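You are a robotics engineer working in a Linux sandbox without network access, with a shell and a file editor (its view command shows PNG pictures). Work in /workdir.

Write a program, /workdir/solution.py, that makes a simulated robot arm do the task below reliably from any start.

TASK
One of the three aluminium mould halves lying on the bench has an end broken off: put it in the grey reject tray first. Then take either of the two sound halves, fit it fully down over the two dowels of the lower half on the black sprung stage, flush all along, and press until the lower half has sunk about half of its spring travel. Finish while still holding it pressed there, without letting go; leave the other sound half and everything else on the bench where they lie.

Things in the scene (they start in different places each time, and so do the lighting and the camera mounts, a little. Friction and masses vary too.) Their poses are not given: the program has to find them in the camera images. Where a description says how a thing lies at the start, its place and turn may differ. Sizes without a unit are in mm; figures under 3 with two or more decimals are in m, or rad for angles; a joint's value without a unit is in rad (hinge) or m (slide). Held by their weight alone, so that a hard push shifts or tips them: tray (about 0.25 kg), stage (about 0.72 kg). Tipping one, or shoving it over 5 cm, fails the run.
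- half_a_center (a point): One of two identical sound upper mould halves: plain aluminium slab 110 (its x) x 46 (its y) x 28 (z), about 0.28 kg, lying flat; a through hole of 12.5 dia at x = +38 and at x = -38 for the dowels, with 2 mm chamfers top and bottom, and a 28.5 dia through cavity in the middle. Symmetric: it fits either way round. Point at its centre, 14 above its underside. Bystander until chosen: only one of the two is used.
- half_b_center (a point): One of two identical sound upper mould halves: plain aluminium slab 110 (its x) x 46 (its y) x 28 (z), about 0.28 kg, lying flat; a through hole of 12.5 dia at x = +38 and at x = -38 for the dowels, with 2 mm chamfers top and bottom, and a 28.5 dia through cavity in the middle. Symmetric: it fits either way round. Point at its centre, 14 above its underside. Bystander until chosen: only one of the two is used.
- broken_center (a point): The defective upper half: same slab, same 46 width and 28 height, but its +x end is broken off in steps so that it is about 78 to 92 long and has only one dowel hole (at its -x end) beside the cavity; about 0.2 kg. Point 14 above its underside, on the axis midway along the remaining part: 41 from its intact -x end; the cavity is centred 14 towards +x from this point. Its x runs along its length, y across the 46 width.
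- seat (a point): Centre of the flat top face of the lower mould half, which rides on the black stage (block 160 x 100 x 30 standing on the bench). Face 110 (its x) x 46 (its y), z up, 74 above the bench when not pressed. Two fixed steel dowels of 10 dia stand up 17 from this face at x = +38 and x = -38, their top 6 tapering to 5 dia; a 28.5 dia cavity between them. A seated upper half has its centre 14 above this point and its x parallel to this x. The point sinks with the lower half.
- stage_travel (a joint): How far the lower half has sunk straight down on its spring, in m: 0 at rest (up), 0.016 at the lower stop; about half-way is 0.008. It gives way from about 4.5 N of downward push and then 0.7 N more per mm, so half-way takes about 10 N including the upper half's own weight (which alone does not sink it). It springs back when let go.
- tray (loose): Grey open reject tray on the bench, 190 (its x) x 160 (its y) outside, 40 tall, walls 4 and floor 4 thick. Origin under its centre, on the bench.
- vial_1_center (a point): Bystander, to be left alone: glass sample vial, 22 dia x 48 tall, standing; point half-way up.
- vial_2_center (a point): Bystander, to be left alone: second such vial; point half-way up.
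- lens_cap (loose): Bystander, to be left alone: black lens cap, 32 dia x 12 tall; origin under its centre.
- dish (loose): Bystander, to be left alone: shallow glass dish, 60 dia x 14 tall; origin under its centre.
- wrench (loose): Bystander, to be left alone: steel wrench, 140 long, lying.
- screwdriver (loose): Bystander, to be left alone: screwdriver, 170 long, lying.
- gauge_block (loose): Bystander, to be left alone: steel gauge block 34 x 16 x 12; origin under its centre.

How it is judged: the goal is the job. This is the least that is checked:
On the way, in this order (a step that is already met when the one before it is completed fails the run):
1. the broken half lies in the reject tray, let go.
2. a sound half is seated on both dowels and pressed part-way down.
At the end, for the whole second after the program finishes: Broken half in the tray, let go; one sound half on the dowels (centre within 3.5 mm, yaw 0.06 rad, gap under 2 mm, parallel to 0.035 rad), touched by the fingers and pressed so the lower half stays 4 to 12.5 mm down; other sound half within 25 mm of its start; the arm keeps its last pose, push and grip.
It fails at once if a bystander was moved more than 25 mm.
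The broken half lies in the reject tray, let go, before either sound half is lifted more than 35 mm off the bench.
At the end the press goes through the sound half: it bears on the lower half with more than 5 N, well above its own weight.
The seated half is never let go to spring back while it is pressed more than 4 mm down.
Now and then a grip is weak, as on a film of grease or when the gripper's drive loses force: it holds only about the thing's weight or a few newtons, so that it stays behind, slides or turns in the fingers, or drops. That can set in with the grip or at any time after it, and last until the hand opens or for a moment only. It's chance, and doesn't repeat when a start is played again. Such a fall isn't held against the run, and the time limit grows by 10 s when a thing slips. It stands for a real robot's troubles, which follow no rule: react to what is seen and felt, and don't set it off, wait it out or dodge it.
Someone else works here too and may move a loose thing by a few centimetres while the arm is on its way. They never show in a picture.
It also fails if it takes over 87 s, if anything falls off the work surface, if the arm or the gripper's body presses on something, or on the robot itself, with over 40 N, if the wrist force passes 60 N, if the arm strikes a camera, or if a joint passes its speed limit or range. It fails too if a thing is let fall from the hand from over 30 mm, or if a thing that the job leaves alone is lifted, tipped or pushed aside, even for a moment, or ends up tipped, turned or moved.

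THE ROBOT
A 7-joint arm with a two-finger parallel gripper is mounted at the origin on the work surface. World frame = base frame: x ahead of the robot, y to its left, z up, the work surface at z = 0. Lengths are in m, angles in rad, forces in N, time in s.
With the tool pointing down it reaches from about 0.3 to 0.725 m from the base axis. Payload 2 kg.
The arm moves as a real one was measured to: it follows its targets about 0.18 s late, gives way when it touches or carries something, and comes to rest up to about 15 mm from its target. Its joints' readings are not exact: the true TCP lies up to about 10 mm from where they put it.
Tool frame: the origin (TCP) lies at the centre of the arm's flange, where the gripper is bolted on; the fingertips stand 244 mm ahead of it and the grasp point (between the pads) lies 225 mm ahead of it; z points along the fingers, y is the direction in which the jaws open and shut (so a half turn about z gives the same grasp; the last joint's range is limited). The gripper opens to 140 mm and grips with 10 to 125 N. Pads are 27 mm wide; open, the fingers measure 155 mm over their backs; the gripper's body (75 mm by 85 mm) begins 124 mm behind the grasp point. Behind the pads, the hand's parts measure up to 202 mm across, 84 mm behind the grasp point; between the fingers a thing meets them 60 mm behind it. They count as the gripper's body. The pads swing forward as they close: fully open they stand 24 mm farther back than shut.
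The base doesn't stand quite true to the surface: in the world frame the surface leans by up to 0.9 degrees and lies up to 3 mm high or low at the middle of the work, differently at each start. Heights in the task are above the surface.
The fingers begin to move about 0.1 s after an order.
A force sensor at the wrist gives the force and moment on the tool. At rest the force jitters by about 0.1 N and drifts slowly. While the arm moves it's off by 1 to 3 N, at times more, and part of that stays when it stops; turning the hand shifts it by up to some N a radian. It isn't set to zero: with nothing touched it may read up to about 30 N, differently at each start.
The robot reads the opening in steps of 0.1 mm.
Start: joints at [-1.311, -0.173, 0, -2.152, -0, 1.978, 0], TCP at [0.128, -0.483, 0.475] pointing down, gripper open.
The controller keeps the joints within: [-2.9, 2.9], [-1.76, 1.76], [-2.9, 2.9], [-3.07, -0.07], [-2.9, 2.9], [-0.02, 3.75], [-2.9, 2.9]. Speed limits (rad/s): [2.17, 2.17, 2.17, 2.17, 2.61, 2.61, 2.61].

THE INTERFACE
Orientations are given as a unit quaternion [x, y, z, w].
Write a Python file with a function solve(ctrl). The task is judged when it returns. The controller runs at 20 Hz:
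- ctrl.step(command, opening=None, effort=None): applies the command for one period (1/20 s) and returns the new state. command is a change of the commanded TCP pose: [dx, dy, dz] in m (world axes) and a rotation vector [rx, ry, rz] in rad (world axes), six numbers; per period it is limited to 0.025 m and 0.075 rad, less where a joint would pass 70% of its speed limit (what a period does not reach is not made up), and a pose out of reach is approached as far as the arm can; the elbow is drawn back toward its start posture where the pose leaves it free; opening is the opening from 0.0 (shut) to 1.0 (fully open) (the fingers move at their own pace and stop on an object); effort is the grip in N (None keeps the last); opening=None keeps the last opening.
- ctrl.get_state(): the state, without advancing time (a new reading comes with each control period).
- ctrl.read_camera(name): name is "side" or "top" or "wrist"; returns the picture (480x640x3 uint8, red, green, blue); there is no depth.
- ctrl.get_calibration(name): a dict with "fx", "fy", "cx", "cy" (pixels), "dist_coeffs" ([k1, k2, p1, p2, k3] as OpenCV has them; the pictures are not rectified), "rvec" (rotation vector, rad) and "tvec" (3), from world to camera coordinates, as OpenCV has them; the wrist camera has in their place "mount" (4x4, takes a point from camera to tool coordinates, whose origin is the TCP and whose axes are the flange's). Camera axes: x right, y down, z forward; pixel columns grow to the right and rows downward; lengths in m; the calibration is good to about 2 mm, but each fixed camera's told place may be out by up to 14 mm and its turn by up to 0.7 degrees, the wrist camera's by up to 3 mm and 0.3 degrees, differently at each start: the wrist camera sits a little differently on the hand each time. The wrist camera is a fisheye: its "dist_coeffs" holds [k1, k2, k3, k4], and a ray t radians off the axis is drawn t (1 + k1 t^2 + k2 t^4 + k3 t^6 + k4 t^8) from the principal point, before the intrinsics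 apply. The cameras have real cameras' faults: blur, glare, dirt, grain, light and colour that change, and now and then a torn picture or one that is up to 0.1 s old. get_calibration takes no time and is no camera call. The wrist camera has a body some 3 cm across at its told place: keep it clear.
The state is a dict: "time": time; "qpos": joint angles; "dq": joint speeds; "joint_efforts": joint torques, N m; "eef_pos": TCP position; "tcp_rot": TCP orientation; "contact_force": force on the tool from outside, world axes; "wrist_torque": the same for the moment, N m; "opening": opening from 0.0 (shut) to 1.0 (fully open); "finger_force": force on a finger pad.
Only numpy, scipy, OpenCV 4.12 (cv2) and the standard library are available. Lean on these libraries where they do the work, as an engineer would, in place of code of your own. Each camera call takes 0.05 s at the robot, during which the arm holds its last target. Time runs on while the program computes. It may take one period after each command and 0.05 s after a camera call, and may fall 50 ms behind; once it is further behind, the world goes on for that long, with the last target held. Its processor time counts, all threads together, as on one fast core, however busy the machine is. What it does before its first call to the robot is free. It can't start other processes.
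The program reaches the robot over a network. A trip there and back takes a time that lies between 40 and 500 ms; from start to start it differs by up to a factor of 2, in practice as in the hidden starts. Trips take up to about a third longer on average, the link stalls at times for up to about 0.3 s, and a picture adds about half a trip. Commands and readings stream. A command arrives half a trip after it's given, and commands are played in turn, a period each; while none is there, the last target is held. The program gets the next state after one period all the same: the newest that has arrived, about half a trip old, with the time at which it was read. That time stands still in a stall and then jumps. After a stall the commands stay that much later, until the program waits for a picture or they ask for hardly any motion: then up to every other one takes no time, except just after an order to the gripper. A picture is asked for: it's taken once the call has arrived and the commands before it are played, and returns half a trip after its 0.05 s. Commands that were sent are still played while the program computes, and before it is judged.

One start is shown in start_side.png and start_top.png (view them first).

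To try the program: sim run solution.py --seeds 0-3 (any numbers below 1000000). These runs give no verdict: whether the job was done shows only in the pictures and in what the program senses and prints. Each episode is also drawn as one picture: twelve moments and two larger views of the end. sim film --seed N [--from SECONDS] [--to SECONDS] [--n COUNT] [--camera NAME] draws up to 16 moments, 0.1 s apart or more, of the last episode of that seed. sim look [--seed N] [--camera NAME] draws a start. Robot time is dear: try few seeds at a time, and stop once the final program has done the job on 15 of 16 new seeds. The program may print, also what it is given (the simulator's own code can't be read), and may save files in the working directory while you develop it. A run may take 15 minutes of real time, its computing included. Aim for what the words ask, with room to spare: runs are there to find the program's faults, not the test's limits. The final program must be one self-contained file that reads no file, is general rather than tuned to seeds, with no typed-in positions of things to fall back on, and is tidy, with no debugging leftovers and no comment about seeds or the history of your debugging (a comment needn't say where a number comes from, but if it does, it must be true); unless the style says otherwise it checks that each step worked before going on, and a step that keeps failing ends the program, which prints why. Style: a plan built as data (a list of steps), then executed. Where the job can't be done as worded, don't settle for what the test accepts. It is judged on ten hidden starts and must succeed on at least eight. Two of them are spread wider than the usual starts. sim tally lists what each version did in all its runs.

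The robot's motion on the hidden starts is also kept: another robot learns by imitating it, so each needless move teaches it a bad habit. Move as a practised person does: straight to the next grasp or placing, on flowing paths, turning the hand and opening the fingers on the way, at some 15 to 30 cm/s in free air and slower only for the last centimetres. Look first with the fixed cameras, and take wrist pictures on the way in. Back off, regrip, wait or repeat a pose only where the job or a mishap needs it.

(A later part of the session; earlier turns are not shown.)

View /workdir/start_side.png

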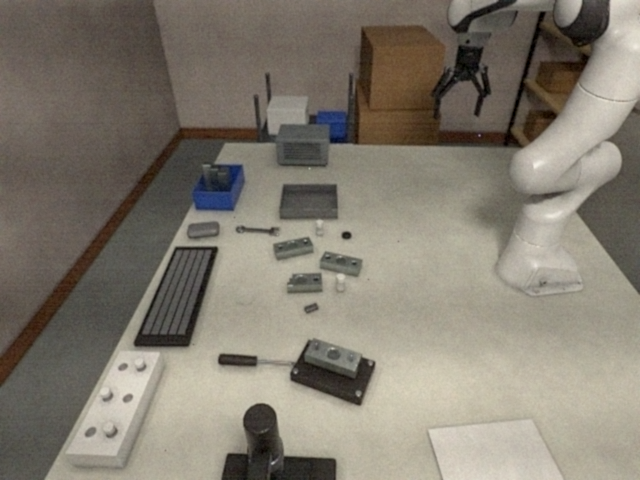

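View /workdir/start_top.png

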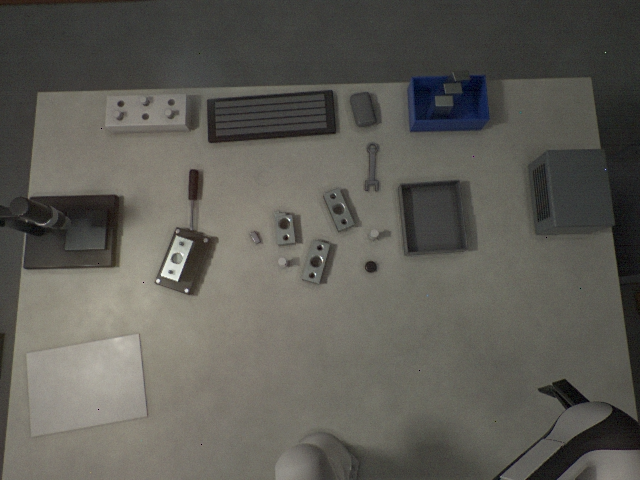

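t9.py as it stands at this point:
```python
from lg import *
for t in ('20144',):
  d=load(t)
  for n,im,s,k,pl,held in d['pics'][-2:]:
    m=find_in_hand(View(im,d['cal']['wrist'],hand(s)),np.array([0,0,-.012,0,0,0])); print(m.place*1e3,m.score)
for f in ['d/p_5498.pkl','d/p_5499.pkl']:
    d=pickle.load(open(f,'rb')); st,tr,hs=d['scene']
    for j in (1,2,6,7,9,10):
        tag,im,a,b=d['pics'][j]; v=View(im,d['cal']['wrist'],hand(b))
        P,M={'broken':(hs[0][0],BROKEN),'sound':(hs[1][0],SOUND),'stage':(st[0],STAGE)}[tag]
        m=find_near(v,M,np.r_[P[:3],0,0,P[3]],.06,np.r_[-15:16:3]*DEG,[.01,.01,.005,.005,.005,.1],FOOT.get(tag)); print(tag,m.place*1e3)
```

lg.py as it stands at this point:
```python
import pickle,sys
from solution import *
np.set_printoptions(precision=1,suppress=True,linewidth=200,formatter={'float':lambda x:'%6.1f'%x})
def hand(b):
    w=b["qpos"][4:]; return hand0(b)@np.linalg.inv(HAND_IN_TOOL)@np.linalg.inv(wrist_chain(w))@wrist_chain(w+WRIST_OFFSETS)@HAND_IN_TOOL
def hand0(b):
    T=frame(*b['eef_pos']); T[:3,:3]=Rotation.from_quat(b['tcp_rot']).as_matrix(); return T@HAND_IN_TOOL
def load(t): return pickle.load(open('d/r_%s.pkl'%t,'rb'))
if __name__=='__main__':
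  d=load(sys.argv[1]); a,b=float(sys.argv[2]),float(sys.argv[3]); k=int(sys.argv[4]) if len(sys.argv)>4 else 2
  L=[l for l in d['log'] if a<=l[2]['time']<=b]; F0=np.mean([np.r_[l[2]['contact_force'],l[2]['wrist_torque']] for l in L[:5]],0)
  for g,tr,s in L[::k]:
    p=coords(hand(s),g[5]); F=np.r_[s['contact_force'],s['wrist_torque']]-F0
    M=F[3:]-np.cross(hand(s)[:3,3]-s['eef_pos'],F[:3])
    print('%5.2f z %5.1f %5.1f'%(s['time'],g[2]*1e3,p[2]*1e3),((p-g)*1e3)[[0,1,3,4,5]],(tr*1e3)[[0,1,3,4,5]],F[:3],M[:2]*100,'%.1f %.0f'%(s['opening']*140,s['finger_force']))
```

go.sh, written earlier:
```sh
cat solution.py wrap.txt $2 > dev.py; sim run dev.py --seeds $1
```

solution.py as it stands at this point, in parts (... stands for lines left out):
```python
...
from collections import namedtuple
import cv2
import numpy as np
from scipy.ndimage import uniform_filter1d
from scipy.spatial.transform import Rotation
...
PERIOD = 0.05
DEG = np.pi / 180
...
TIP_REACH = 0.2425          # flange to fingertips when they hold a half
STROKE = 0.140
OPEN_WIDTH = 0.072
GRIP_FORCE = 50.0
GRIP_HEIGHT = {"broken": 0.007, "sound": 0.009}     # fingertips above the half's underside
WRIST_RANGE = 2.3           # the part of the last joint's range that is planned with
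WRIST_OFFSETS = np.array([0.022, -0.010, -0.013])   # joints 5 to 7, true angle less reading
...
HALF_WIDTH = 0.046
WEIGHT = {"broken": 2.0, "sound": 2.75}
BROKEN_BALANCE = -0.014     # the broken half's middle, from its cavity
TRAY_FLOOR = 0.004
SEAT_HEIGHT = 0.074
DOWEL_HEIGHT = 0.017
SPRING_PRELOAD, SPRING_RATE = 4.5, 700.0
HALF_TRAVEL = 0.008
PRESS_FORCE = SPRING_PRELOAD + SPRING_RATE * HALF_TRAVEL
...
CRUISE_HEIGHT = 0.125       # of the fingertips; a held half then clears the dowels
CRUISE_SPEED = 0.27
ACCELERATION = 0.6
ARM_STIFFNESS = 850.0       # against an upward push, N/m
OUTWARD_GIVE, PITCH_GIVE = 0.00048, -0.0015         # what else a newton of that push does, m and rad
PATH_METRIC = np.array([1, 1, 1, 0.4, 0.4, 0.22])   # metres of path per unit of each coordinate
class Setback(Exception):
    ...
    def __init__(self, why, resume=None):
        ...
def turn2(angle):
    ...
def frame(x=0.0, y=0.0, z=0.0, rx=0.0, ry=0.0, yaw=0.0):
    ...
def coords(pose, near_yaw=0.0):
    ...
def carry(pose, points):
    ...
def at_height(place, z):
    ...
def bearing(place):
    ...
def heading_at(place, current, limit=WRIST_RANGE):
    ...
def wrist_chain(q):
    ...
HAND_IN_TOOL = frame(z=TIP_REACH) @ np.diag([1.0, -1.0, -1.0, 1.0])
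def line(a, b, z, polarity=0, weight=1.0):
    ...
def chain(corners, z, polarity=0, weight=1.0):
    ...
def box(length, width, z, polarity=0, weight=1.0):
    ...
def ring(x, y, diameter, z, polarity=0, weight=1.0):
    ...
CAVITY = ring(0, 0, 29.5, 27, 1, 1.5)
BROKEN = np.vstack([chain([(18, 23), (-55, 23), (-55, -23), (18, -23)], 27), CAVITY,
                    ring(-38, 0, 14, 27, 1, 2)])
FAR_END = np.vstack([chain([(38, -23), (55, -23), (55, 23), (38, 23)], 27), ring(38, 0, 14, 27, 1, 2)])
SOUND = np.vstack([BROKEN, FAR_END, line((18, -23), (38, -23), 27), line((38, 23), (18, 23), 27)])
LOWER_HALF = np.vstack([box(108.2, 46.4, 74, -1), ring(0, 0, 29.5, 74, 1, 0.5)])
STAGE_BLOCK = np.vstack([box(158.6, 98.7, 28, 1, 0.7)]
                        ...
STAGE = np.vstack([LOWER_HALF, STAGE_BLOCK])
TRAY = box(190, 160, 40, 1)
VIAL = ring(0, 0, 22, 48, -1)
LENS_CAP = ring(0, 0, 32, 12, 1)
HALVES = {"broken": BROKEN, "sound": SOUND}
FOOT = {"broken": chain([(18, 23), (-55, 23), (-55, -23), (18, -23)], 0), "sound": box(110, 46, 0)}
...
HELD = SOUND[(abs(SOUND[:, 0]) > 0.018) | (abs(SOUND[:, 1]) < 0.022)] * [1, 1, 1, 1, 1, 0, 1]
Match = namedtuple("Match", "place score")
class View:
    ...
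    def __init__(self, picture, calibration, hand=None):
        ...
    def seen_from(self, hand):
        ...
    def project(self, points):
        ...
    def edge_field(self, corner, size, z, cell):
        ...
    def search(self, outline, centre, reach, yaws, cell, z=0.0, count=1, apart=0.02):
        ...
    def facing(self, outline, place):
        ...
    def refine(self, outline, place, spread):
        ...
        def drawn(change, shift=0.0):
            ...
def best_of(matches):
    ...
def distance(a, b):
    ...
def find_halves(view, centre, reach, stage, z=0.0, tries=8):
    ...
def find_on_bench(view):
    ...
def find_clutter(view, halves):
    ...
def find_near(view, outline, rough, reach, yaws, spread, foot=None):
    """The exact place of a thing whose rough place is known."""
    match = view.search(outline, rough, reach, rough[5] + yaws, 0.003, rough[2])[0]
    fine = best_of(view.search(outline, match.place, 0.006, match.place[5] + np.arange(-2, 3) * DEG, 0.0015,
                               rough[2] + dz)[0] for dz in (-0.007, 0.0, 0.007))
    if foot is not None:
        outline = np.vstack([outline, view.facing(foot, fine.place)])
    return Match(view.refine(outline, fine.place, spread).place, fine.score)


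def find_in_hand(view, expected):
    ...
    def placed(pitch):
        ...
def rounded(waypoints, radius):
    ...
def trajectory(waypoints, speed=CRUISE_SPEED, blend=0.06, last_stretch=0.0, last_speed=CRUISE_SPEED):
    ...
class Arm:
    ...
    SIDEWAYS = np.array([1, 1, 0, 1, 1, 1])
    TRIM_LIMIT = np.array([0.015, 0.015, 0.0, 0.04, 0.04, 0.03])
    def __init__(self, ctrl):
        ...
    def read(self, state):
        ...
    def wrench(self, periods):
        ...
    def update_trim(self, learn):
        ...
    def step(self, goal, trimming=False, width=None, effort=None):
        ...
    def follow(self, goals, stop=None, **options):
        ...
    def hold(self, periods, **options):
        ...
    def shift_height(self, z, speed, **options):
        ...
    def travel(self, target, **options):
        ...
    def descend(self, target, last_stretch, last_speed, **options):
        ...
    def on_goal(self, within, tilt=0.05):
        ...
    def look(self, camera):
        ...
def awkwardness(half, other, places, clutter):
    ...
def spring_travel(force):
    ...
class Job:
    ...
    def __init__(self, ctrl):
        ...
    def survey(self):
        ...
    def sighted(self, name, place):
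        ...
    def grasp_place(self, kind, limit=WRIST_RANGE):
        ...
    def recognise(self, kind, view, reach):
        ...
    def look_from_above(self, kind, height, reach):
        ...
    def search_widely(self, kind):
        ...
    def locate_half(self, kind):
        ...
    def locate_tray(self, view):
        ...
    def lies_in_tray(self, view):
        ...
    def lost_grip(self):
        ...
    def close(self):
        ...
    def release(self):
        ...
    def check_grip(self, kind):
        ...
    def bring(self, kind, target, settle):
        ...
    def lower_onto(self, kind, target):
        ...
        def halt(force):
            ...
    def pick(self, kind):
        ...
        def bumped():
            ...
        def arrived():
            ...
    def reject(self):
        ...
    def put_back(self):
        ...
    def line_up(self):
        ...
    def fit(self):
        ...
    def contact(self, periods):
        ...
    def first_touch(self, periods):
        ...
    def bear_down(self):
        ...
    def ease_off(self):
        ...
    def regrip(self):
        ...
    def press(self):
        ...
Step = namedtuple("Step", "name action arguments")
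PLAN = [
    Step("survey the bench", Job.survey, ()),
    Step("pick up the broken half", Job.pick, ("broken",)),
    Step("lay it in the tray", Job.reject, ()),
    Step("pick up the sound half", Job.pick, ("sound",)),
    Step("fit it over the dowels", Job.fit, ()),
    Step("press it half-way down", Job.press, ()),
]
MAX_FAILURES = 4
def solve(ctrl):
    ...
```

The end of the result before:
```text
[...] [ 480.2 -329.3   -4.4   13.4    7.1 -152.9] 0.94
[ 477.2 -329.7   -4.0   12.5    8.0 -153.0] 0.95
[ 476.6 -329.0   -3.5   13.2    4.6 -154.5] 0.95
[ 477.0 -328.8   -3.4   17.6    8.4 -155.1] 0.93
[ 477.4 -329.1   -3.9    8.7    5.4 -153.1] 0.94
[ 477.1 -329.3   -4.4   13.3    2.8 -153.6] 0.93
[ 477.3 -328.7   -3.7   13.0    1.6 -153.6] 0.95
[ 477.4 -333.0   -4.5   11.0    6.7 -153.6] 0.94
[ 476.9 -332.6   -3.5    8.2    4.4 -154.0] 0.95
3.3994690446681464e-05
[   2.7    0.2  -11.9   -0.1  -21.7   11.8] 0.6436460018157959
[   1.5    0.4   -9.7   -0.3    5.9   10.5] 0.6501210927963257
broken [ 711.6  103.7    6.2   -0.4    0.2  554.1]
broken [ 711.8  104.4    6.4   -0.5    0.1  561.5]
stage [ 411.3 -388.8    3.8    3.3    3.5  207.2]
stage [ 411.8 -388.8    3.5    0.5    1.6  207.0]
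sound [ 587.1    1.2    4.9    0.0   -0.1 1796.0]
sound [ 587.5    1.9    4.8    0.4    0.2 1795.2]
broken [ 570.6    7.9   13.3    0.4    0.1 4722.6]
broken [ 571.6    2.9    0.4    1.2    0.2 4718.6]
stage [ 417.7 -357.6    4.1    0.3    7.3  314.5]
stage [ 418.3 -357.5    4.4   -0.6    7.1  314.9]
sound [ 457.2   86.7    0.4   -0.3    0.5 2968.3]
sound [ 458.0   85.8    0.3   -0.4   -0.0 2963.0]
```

```bash
cd /workdir; python3 - <<'E'
s=open('solution.py').read()
a='''    if foot is not None:
        outline = np.vstack([outline, view.facing(foot, fine.place)])
'''
s=s.replace(a,'')
s=s.replace('''    fine = best_of(view.search(outline, match.place, 0.006''',a.replace('fine','match')+'''    fine = best_of(view.search(outline, match.place, 0.006''')
open('solution.py','w').write(s)
E
OMP_NUM_THREADS=1 python3 t9.py | grep -v stage; sh go.sh 2-3; python3 lg.py 36148 19 40 2 | tail -75
```

```text
[   2.7    0.2  -11.9   -0.1  -21.7   11.8] 0.6436460018157959
[   1.5    0.4   -9.7   -0.3    5.9   10.5] 0.6501210927963257
broken [ 711.7  103.7    6.2   -0.4    0.2  554.4]
broken [ 711.6  104.4    7.5   -0.2   -0.4  563.8]
sound [ 587.0    1.3    5.4    0.2   -0.1 1795.3]
sound [ 587.5    1.9    4.8    0.4    0.2 1795.2]
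broken [ 570.8    4.2    5.5   -0.7    0.2 4724.3]
broken [ 571.6    2.9    0.4    1.2    0.2 4718.6]
sound [ 457.2   86.7    0.4   -0.3    0.5 2968.3]
sound [ 458.0   85.8    0.3   -0.4    0.0 2963.3]
seed 2: ran (30.23 s, 0.57 s of it while the program computed)
  peaks (forces smoothed over 0.04 s; joint_speed as a share of its limit): {'wrist_N': 10.28, 'joint_speed': 0.44}; upsets: ['broken was moved 19 mm at 3.5 s']
  printed:
      4.6 broken seen [ 0.6236 -0.1001  0.008  -0.0008  0.001   3.5795] 0.74 [ 0.006 -0.014  0.008 -0.001  0.001 -0.051]
      7.6 gripped 0.0437 54 [-0.0183  0.     -0.006   0.      0.0025  0.    ] [ 0.005  -0.0004 -0.001  -0.0051 -0.0038 -0.0065]
      9.8 tray seen [ 0.559  -0.2587 -0.0017 -0.0021 -0.0093 -0.2173] 0.69 [-0.006  0.    -0.002 -0.002 -0.009 -0.008]
     12.3 landed -0.0034 2.0
     15.4 sound seen [ 0.512  -0.0203  0.0011  0.0007 -0.0005  4.1829] 0.8 [-0.012 -0.002  0.001  0.001 -0.     3.136]
     18.0 gripped 0.0435 54 [ 0.0007 -0.     -0.0118  0.     -0.0002 -0.    ] [-0.0013 -0.0001  0.0028 -0.002  -0.0049  0.0007]
     21.6 stage seen [ 0.429   0.3757  0.0041  0.0183 -0.0019 -0.2934] 0.63 [-0.001 -0.004  0.004  0.018 -0.002 -0.014]
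     21.6 in hand [ 0.0017  0.0008 -0.0097  0.0003  0.0096  0.004 ] 0.67 -0.0161
     23.7 above [ 0.0018 -0.0001  0.0199 -0.0025 -0.0044 -0.0079]
     24.7 entering [-0.003   0.0001  0.0152  0.0033 -0.0055 -0.0124]
     28.2 pressed [-0.1  0.5  9.9] [-0.14 -0.   -0.05] 0.0017 [-0.0029  0.0013 -0.006   0.0023 -0.0109 -0.0057]
    in hand [ 0.0013  0.0009 -0.0089 -0.      0.0103  0.0017] on stage [-0.0006 -0.0004  0.0686  0.0046  0.016  -0.0098] block moved [-0.0025  0.0015  0.0001 -0.     -0.0001  0.0024]
    log 36148 lag 10
seed 3: ran (30.35 s, 0.47 s of it while the program computed)
  peaks (forces smoothed over 0.04 s; joint_speed as a share of its limit): {'wrist_N': 10.9, 'joint_speed': 0.47}; upsets: ['broken was moved 25 mm at 3.1 s']
  printed:
      4.4 broken seen [ 0.5783  0.1373 -0.0021  0.0003 -0.      1.1627] 0.79 [-0.01   0.025 -0.002  0.    -0.    -0.024]
      6.9 gripped 0.0438 53 [-0.0154 -0.     -0.0081 -0.      0.0119 -0.    ] [ 0.0027 -0.0025  0.0013 -0.0176 -0.0114  0.0031]
      9.6 tray seen [ 0.4671  0.2938 -0.0068  0.0034 -0.0041 -0.1555] 0.64 [-0.005  0.019 -0.007  0.003 -0.004  0.019]
     12.0 landed -0.0005 2.9
     15.5 sound seen [ 0.435   0.0421 -0.0013 -0.0008  0.0016  3.552 ] 0.85 [ 0.001  0.008 -0.001 -0.001  0.002  3.133]
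     18.0 gripped 0.0435 52 [ 0.0012 -0.     -0.0112 -0.      0.005  -0.    ] [-0.0014  0.0002  0.0022  0.0022 -0.0025  0.0022]
     21.0 stage seen [ 0.4974 -0.3257 -0.0007  0.0071 -0.007   0.0584] 0.64 [ 0.006 -0.009 -0.001  0.007 -0.007 -0.011]
     21.0 in hand [ 0.003   0.0004 -0.0102 -0.0002  0.0036 -0.0025] 0.68 -0.0061
     24.4 above [ 0.0014  0.0014  0.0216  0.0002 -0.009   0.0086]
     25.2 entering [-0.0008  0.0001  0.0205 -0.0009 -0.0053  0.0123]
     28.4 pressed [-1.8  1.5 10.5] [ 0.06 -0.27  0.07] 0.0006 [-0.0059  0.0004 -0.008  -0.0001 -0.0071  0.0114]
    in hand [ 0.0019  0.0006 -0.0121 -0.      0.0245  0.0031] on stage [-0.0026  0.0014  0.0643 -0.0005  0.0218 -0.0005] block moved [-0.0042 -0.0008 -0.0009 -0.     -0.0001  0.0168]
    log 20144 lag 9
seed 2 drawn, picture: /workdir/pics/film_25_2.png
seed 3 drawn, picture: /workdir/pics/film_25_3.png
2 run
20.03 z 136.7 126.4 [   9.0 -137.3  -17.9  -11.9  484.4] [   0.1   -0.1   -0.6   -0.4   -0.2] [  -0.9    1.7   -0.5] [  -9.7  -19.1] 43.5 54
20.15 z 137.5 128.1 [   8.2 -134.0  -15.4  -12.8  472.1] [   0.1   -0.1   -0.4   -0.3   -0.2] [   0.4    1.7   -2.2] [ -10.8    9.8] 43.5 54
20.27 z 138.3 129.3 [   7.3 -127.9  -11.4  -12.5  451.4] [   0.0   -0.1   -0.3   -0.2   -0.1] [   0.3    2.1   -1.9] [ -21.0    4.7] 43.5 54
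20.33 z 139.0 129.8 [   7.5 -132.8   -9.2  -11.8  468.7] [   0.0   -0.0   -0.2   -0.2   -0.1] [   0.3    0.8   -1.5] [  12.8    4.0] 43.5 54
20.46 z 139.5 130.7 [   5.4 -118.1   -3.7   -9.6  420.0] [   0.0   -0.0   -0.2   -0.1   -0.1] [  -0.3    2.7   -1.0] [ -33.9  -14.0] 43.5 54
20.55 z 139.8 131.5 [   3.7 -105.8    0.9   -7.4  379.6] [   0.0   -0.0   -0.1   -0.1   -0.0] [  -0.1    2.0   -2.0] [ -18.0  -11.2] 43.5 54
20.67 z 140.0 132.6 [   0.6  -83.2    7.0   -3.8  304.3] [   0.0   -0.0   -0.1   -0.1   -0.0] [   0.7    2.6   -1.3] [ -33.5    6.0] 43.5 54
20.75 z 140.0 133.4 [  -1.8  -65.0   11.5   -0.8  243.9] [   0.0   -0.0   -0.1   -0.0   -0.0] [   0.4    3.1   -1.1] [ -43.4   -2.0] 43.5 54
20.86 z 140.0 134.3 [  -4.8  -42.4   15.5    2.4  170.1] [   0.0   -0.0   -0.0   -0.0   -0.0] [  -0.3    1.4   -1.8] [   5.1  -20.0] 43.5 54
20.95 z 140.0 134.6 [  -6.8  -26.0   16.8    4.3  118.1] [   0.0   -0.0   -0.0   -0.0   -0.0] [   0.3    1.8   -1.4] [  -3.6   -8.5] 43.5 54
21.68 z 139.9 133.9 [  -3.6   -1.4   14.3    5.7   12.2] [   1.0    0.3   -3.7   -1.6   -3.2] [  -0.2    1.7   -1.2] [ -12.8  -23.6] 43.5 54
21.77 z 139.3 133.9 [  -0.3   -1.8   12.6    4.7   13.4] [   2.3    0.8   -8.4   -3.4   -7.1] [  -0.1    1.6   -1.4] [ -10.5  -20.5] 43.5 54
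21.90 z 137.7 133.9 [   8.5   -2.9    8.5    2.3   16.6] [   3.1    0.9  -11.0   -4.4   -9.3] [  -0.1    1.5   -1.6] [  -7.8  -20.2] 43.5 54
21.98 z 135.2 133.9 [  22.2   -5.0    2.4   -1.3   21.5] [   3.6    0.9  -12.4   -5.0  -10.5] [   0.1    1.5   -1.6] [  -7.5  -16.6] 43.5 54
22.12 z 132.6 134.0 [  34.5   -6.7   -3.9   -4.7   22.1] [   3.9    0.9  -13.1   -5.3  -11.0] [   0.3    1.4   -1.2] [  -7.7  -14.6] 43.5 54
22.20 z 130.0 133.9 [  40.3   -6.9   -7.7   -6.4   20.8] [   4.0    0.9  -13.2   -5.4  -10.3] [   0.1    1.5   -1.2] [ -12.8  -21.9] 43.5 54
22.30 z 128.5 133.6 [  40.0   -4.8  -10.1   -6.3   17.4] [   4.0    0.9  -13.2   -5.4  -10.3] [   0.6    1.2   -1.5] [  -7.3  -12.4] 43.5 54
22.42 z 127.3 131.5 [  34.6   -0.2  -13.9   -3.0   14.1] [   3.4    0.7  -11.2   -4.6   -8.8] [   0.1    1.4   -0.9] [  -1.8  -21.6] 43.5 54
22.50 z 125.9 128.4 [  28.6    2.3  -19.1    2.2   13.6] [   2.4    0.5   -8.1   -3.3   -6.4] [   0.0    2.0   -2.0] [ -11.0  -24.0] 43.5 54
22.58 z 124.3 125.3 [  22.2    3.4  -24.5    6.9   13.3] [   2.1    0.5   -6.9   -2.8   -5.4] [   0.2    1.2   -1.8] [   8.2  -11.1] 43.5 54
22.72 z 122.5 121.6 [  14.8    3.6  -29.3    8.7   12.5] [   2.1    0.5   -6.9   -2.8   -5.4] [  -0.5    2.2   -1.7] [ -17.3  -26.3] 43.5 54
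22.77 z 120.7 120.7 [  13.1    3.1  -30.3    8.1   12.2] [   2.1    0.5   -6.9   -2.8   -5.4] [  -0.6    1.7   -1.3] [  -3.4  -31.6] 43.5 54
22.91 z 118.9 119.3 [  11.4    1.5  -30.3    5.7   11.4] [  -1.7   -0.8    3.7   -7.3  -12.2] [  -0.3    1.5   -1.5] [  -3.5  -28.8] 43.5 54
23.00 z 117.1 118.3 [  10.5    0.5  -28.8    5.1    9.0] [  -4.1   -0.8   11.1   -8.3  -14.3] [  -0.5    1.4   -1.2] [  -3.1  -35.2] 43.5 54
23.09 z 115.3 117.1 [   9.8   -0.1  -27.9    4.7    7.5] [  -5.7   -0.5   15.6   -8.1  -14.1] [  -0.0    1.7   -1.4] [  -9.6  -23.3] 43.5 54
23.17 z 113.6 115.8 [   9.3   -0.3  -27.5    4.5    6.9] [  -6.5   -0.0   17.9   -7.9  -13.5] [   0.0    1.5   -1.4] [  -3.8  -22.8] 43.5 54
23.29 z 112.8 113.4 [   8.4   -0.0  -23.7    3.3    4.7] [  -6.7    0.3   18.8   -7.5  -12.8] [  -0.1    1.9   -1.1] [ -11.1  -29.1] 43.5 54
23.41 z 112.8 110.6 [   6.3    0.2  -15.6    1.5   -0.4] [  -7.6   -0.1   20.6   -8.3  -13.4] [   0.3    1.9   -1.6] [ -16.1  -15.4] 43.5 54
23.52 z 112.8 108.4 [   3.6   -0.1   -9.9    0.7   -4.3] [  -8.3   -0.5   21.9   -8.8  -13.0] [  -0.4    1.7   -1.4] [ -13.6  -29.6] 43.5 54
23.62 z 112.8 107.9 [   2.7   -0.1   -5.8   -2.5   -6.0] [  -8.4   -0.5   22.6   -8.6  -11.4] [   0.5    1.7   -0.3] [ -15.5  -21.4] 43.5 54
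23.70 z 112.8 107.8 [   2.0   -0.1   -3.4   -3.7   -7.4] [  -8.6   -0.3   22.6   -7.0   -9.6] [   0.1    1.6    0.2] [ -16.1  -29.3] 43.5 54
23.79 z 112.5 107.7 [   1.6   -0.0   -1.5   -5.2   -8.4] [  -8.6    0.0   22.2   -5.5   -7.7] [   0.1    1.8    0.2] [ -19.5  -30.0] 43.5 54
23.88 z 110.9 107.6 [   1.1   -0.0    0.2   -6.0   -9.6] [  -8.8    0.0   21.8   -4.3   -6.3] [   0.4    1.7    0.0] [ -15.1  -23.1] 43.5 54
24.00 z 108.7 107.3 [   0.2   -0.3    1.3   -6.2  -10.8] [  -8.9   -0.1   21.5   -3.5   -4.9] [   0.0    1.8   -1.1] [  -9.7  -20.0] 43.5 54
24.10 z 106.5 106.4 [  -1.3   -0.6    0.8   -3.8  -11.6] [  -8.6   -0.1   21.3   -3.4   -3.0] [   0.1    1.6   -1.6] [ -12.9  -16.1] 43.5 54
24.22 z 104.3 105.7 [  -2.4   -0.7    0.2   -2.0  -12.0] [  -7.8    0.1   21.7   -3.8   -0.9] [   0.1    2.1   -1.3] [ -16.7  -17.9] 43.5 54
24.28 z 102.1 105.5 [  -2.7   -0.6    0.1   -1.6  -12.1] [  -7.1    0.3   21.8   -3.9    1.2] [   0.1    1.8   -1.4] [ -10.2  -20.5] 43.5 54
24.38 z  99.9 105.1 [  -2.9   -0.6    0.3   -1.5  -12.4] [  -6.6    0.5   21.8   -3.5    3.1] [   0.0    2.1   -0.9] [  -8.6  -23.0] 43.5 54
24.50 z  97.8 104.3 [  -3.1   -0.3    1.3   -2.6  -12.6] [  -6.3    0.4   21.4   -2.8    4.9] [   0.1    2.2   -0.9] [  -1.3  -22.4] 43.5 54
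24.61 z  96.8 103.4 [  -3.0   -0.0    2.6   -4.5  -12.4] [  -6.0    0.3   20.7   -1.7    6.7] [   0.1    2.6   -0.9] [  -3.5  -20.9] 43.5 54
24.70 z  95.9 102.6 [  -2.9    0.2    3.8   -6.2  -12.4] [  -5.8    0.2   20.2   -1.0    7.7] [   0.0    2.5   -1.0] [   4.1  -21.5] 43.5 54
24.81 z  94.1 101.7 [  -2.9    0.5    5.2   -7.9  -12.4] [  -5.8    0.2   20.2   -1.0    7.7] [  -0.2    3.0   -0.5] [  -3.0  -25.5] 43.5 54
24.91 z  92.3 100.4 [  -3.0    0.8    5.9   -8.3  -11.8] [  -5.8    0.2   20.2   -1.0    7.7] [  -0.1    3.5   -0.9] [  -7.5  -22.8] 43.5 54
24.98 z  90.5  98.9 [  -3.0    0.9    5.9   -7.9  -10.8] [  -5.8    0.2   20.2   -1.0    7.7] [  -0.1    3.4   -1.1] [  -3.0  -23.5] 43.5 54
25.06 z  88.7  97.5 [  -3.0    0.9    5.6   -7.1   -9.7] [  -5.8    0.2   20.2   -1.0    7.7] [  -0.3    3.4   -1.3] [   0.4  -27.8] 43.5 54
25.22 z  86.9  95.1 [  -2.9    1.0    5.3   -5.7   -8.4] [  -5.8    0.2   20.2   -1.0    7.7] [  -0.1    3.4   -1.3] [  -4.3  -19.1] 43.5 54
25.29 z  85.1  94.0 [  -2.9    1.0    5.2   -5.3   -8.2] [  -5.8    0.2   20.2   -1.0    7.7] [  -0.3    3.4   -1.6] [  -3.9  -22.4] 43.5 54
25.41 z  83.3  92.1 [  -2.9    1.1    5.0   -4.9   -7.9] [  -5.8    0.2   20.2   -1.0    7.7] [  -0.5    3.5   -1.2] [  -6.3  -29.7] 43.5 54
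25.52 z  81.5  91.1 [  -2.9    1.2    4.9   -4.9   -7.8] [  -5.8    0.2   20.2   -1.0    7.7] [  -1.8    2.0    2.7] [ -24.3  -34.3] 43.5 54
25.61 z  79.7  91.1 [  -2.7    1.1    4.9   -5.1   -7.8] [  -5.8    0.2   20.2   -1.0    7.7] [  -1.4    2.6    2.7] [ -19.4  -29.8] 43.5 54
25.67 z  77.9  91.1 [  -2.5    1.1    4.9   -5.0   -7.8] [  -5.8    0.2   20.2   -1.0    7.7] [  -1.3    2.6    2.8] [ -20.6  -25.3] 43.5 54
25.81 z  76.1  90.8 [  -2.3    1.0    5.1   -5.6   -7.6] [  -5.8    0.2   20.2   -1.0    7.7] [  -1.5    2.6    3.5] [ -25.0  -26.3] 43.5 54
25.91 z  74.3  90.3 [  -2.1    0.9    5.9   -6.3   -7.6] [  -5.8    0.2   20.2   -1.0    7.7] [  -1.3    2.4    3.6] [ -20.5  -22.4] 43.5 54
26.01 z  72.5  89.6 [  -2.0    0.8    6.8   -7.4   -7.7] [  -5.8    0.2   20.2   -1.0    7.7] [  -1.3    2.6    4.2] [ -25.6  -21.6] 43.5 54
26.05 z  70.8  89.3 [  -1.9    0.7    7.5   -7.9   -7.7] [  -5.8    0.2   20.2   -1.0    7.7] [  -1.1    2.8    4.6] [ -28.3  -19.6] 43.5 54
26.20 z  69.3  88.3 [  -1.7    0.7    8.3   -9.1   -7.5] [  -5.8    0.2   20.2   -1.0    7.7] [  -1.2    2.3    5.1] [ -20.0  -23.1] 43.5 54
26.27 z  68.2  87.7 [  -1.6    0.6    8.7   -9.4   -7.5] [  -5.8    0.2   20.2   -1.0    7.7] [  -1.4    2.4    5.5] [ -22.5  -30.9] 43.5 54
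26.37 z  67.3  86.9 [  -1.5    0.5    9.1   -9.5   -7.3] [  -5.8    0.2   20.2   -1.0    7.7] [  -1.3    2.3    5.6] [ -24.4  -25.5] 43.5 54
26.37 z  66.3  86.9 [  -1.3    0.4    9.6   -9.3   -7.3] [  -5.8    0.2   20.2   -1.0    7.7] [  -1.3    2.3    5.6] [ -24.4  -25.5] 43.5 54
26.61 z  65.1  85.0 [  -1.2    0.4    9.6   -9.5   -7.2] [  -5.8    0.2   20.2   -1.0    7.7] [  -1.0    2.2    7.2] [ -27.0  -17.2] 43.5 54
26.72 z  64.7  84.3 [  -1.0    0.4    9.8   -9.7   -7.1] [  -5.8    0.2   20.2   -1.0    7.7] [  -1.3    1.8    7.6] [ -22.1  -22.9] 43.5 54
26.79 z  64.6  84.1 [  -0.9    0.3    9.9  -10.0   -7.0] [  -5.8    0.2   20.2   -1.0    7.7] [  -1.3    1.8    8.0] [ -22.9  -25.0] 43.5 54
26.90 z  64.3  83.8 [  -0.8    0.3   10.1  -10.1   -6.9] [  -5.8    0.2   20.2   -1.0    7.7] [  -1.2    1.8    8.2] [ -25.5  -23.6] 43.5 54
26.98 z  64.1  83.5 [  -0.6    0.3   10.4  -10.1   -6.8] [  -5.8    0.2   20.2   -1.0    7.7] [  -1.3    2.0    8.2] [ -32.4  -26.7] 43.5 54
27.09 z  63.8  83.0 [  -0.5    0.3   10.9  -10.2   -6.7] [  -5.8    0.2   20.2   -1.0    7.7] [  -1.1    1.8    8.5] [ -27.6  -22.5] 43.5 55
27.21 z  63.2  82.5 [  -0.4    0.3   11.3  -10.2   -6.6] [  -5.8    0.2   20.2   -1.0    7.7] [  -0.7    1.9    8.8] [ -29.2  -17.8] 43.5 55
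27.30 z  62.9  82.3 [  -0.3    0.3   11.9  -10.6   -6.5] [  -5.8    0.2   20.2   -1.0    7.7] [  -0.7    2.0    9.0] [ -30.7  -21.9] 43.5 55
27.41 z  62.9  82.3 [  -0.2    0.2   12.5  -11.0   -6.4] [  -5.8    0.2   20.2   -1.0    7.7] [  -0.7    2.0    9.0] [ -30.9  -23.5] 43.5 55
27.49 z  62.8  82.3 [  -0.1    0.2   13.3  -11.4   -6.3] [  -5.8    0.2   20.2   -1.0    7.7] [  -0.4    2.0    9.0] [ -30.2  -17.0] 43.5 55
27.60 z  62.7  82.2 [  -0.1    0.1   13.8  -11.6   -6.3] [  -5.8    0.2   20.2   -1.0    7.7] [  -0.4    2.0    9.1] [ -24.7  -25.7] 43.5 55
27.71 z  62.7  82.1 [  -0.0    0.1   14.3  -11.9   -6.1] [  -5.8    0.2   20.2   -1.0    7.7] [  -0.1    2.1    9.2] [ -31.0  -23.5] 43.5 55
27.80 z  62.5  81.9 [   0.0    0.1   14.8  -11.9   -6.0] [  -5.8    0.2   20.2   -1.0    7.7] [   0.0    2.1    9.3] [ -28.1  -22.2] 43.5 55
27.92 z  62.4  81.8 [   0.0    0.0   15.4  -12.2   -5.9] [  -5.8    0.2   20.2   -1.0    7.7] [  -0.1    2.2    9.4] [ -28.3  -29.8] 43.5 55
27.97 z  62.4  81.8 [   0.0   -0.0   16.1  -12.3   -5.9] [  -5.8    0.2   20.2   -1.0    7.7] [   0.1    2.3    9.6] [ -33.0  -25.0] 43.5 55
28.11 z  62.4  81.8 [   0.0   -0.1   16.7  -12.5   -5.7] [  -5.8    0.2   20.2   -1.0    7.7] [   0.1    2.2    9.6] [ -29.6  -28.8] 43.5 55
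```

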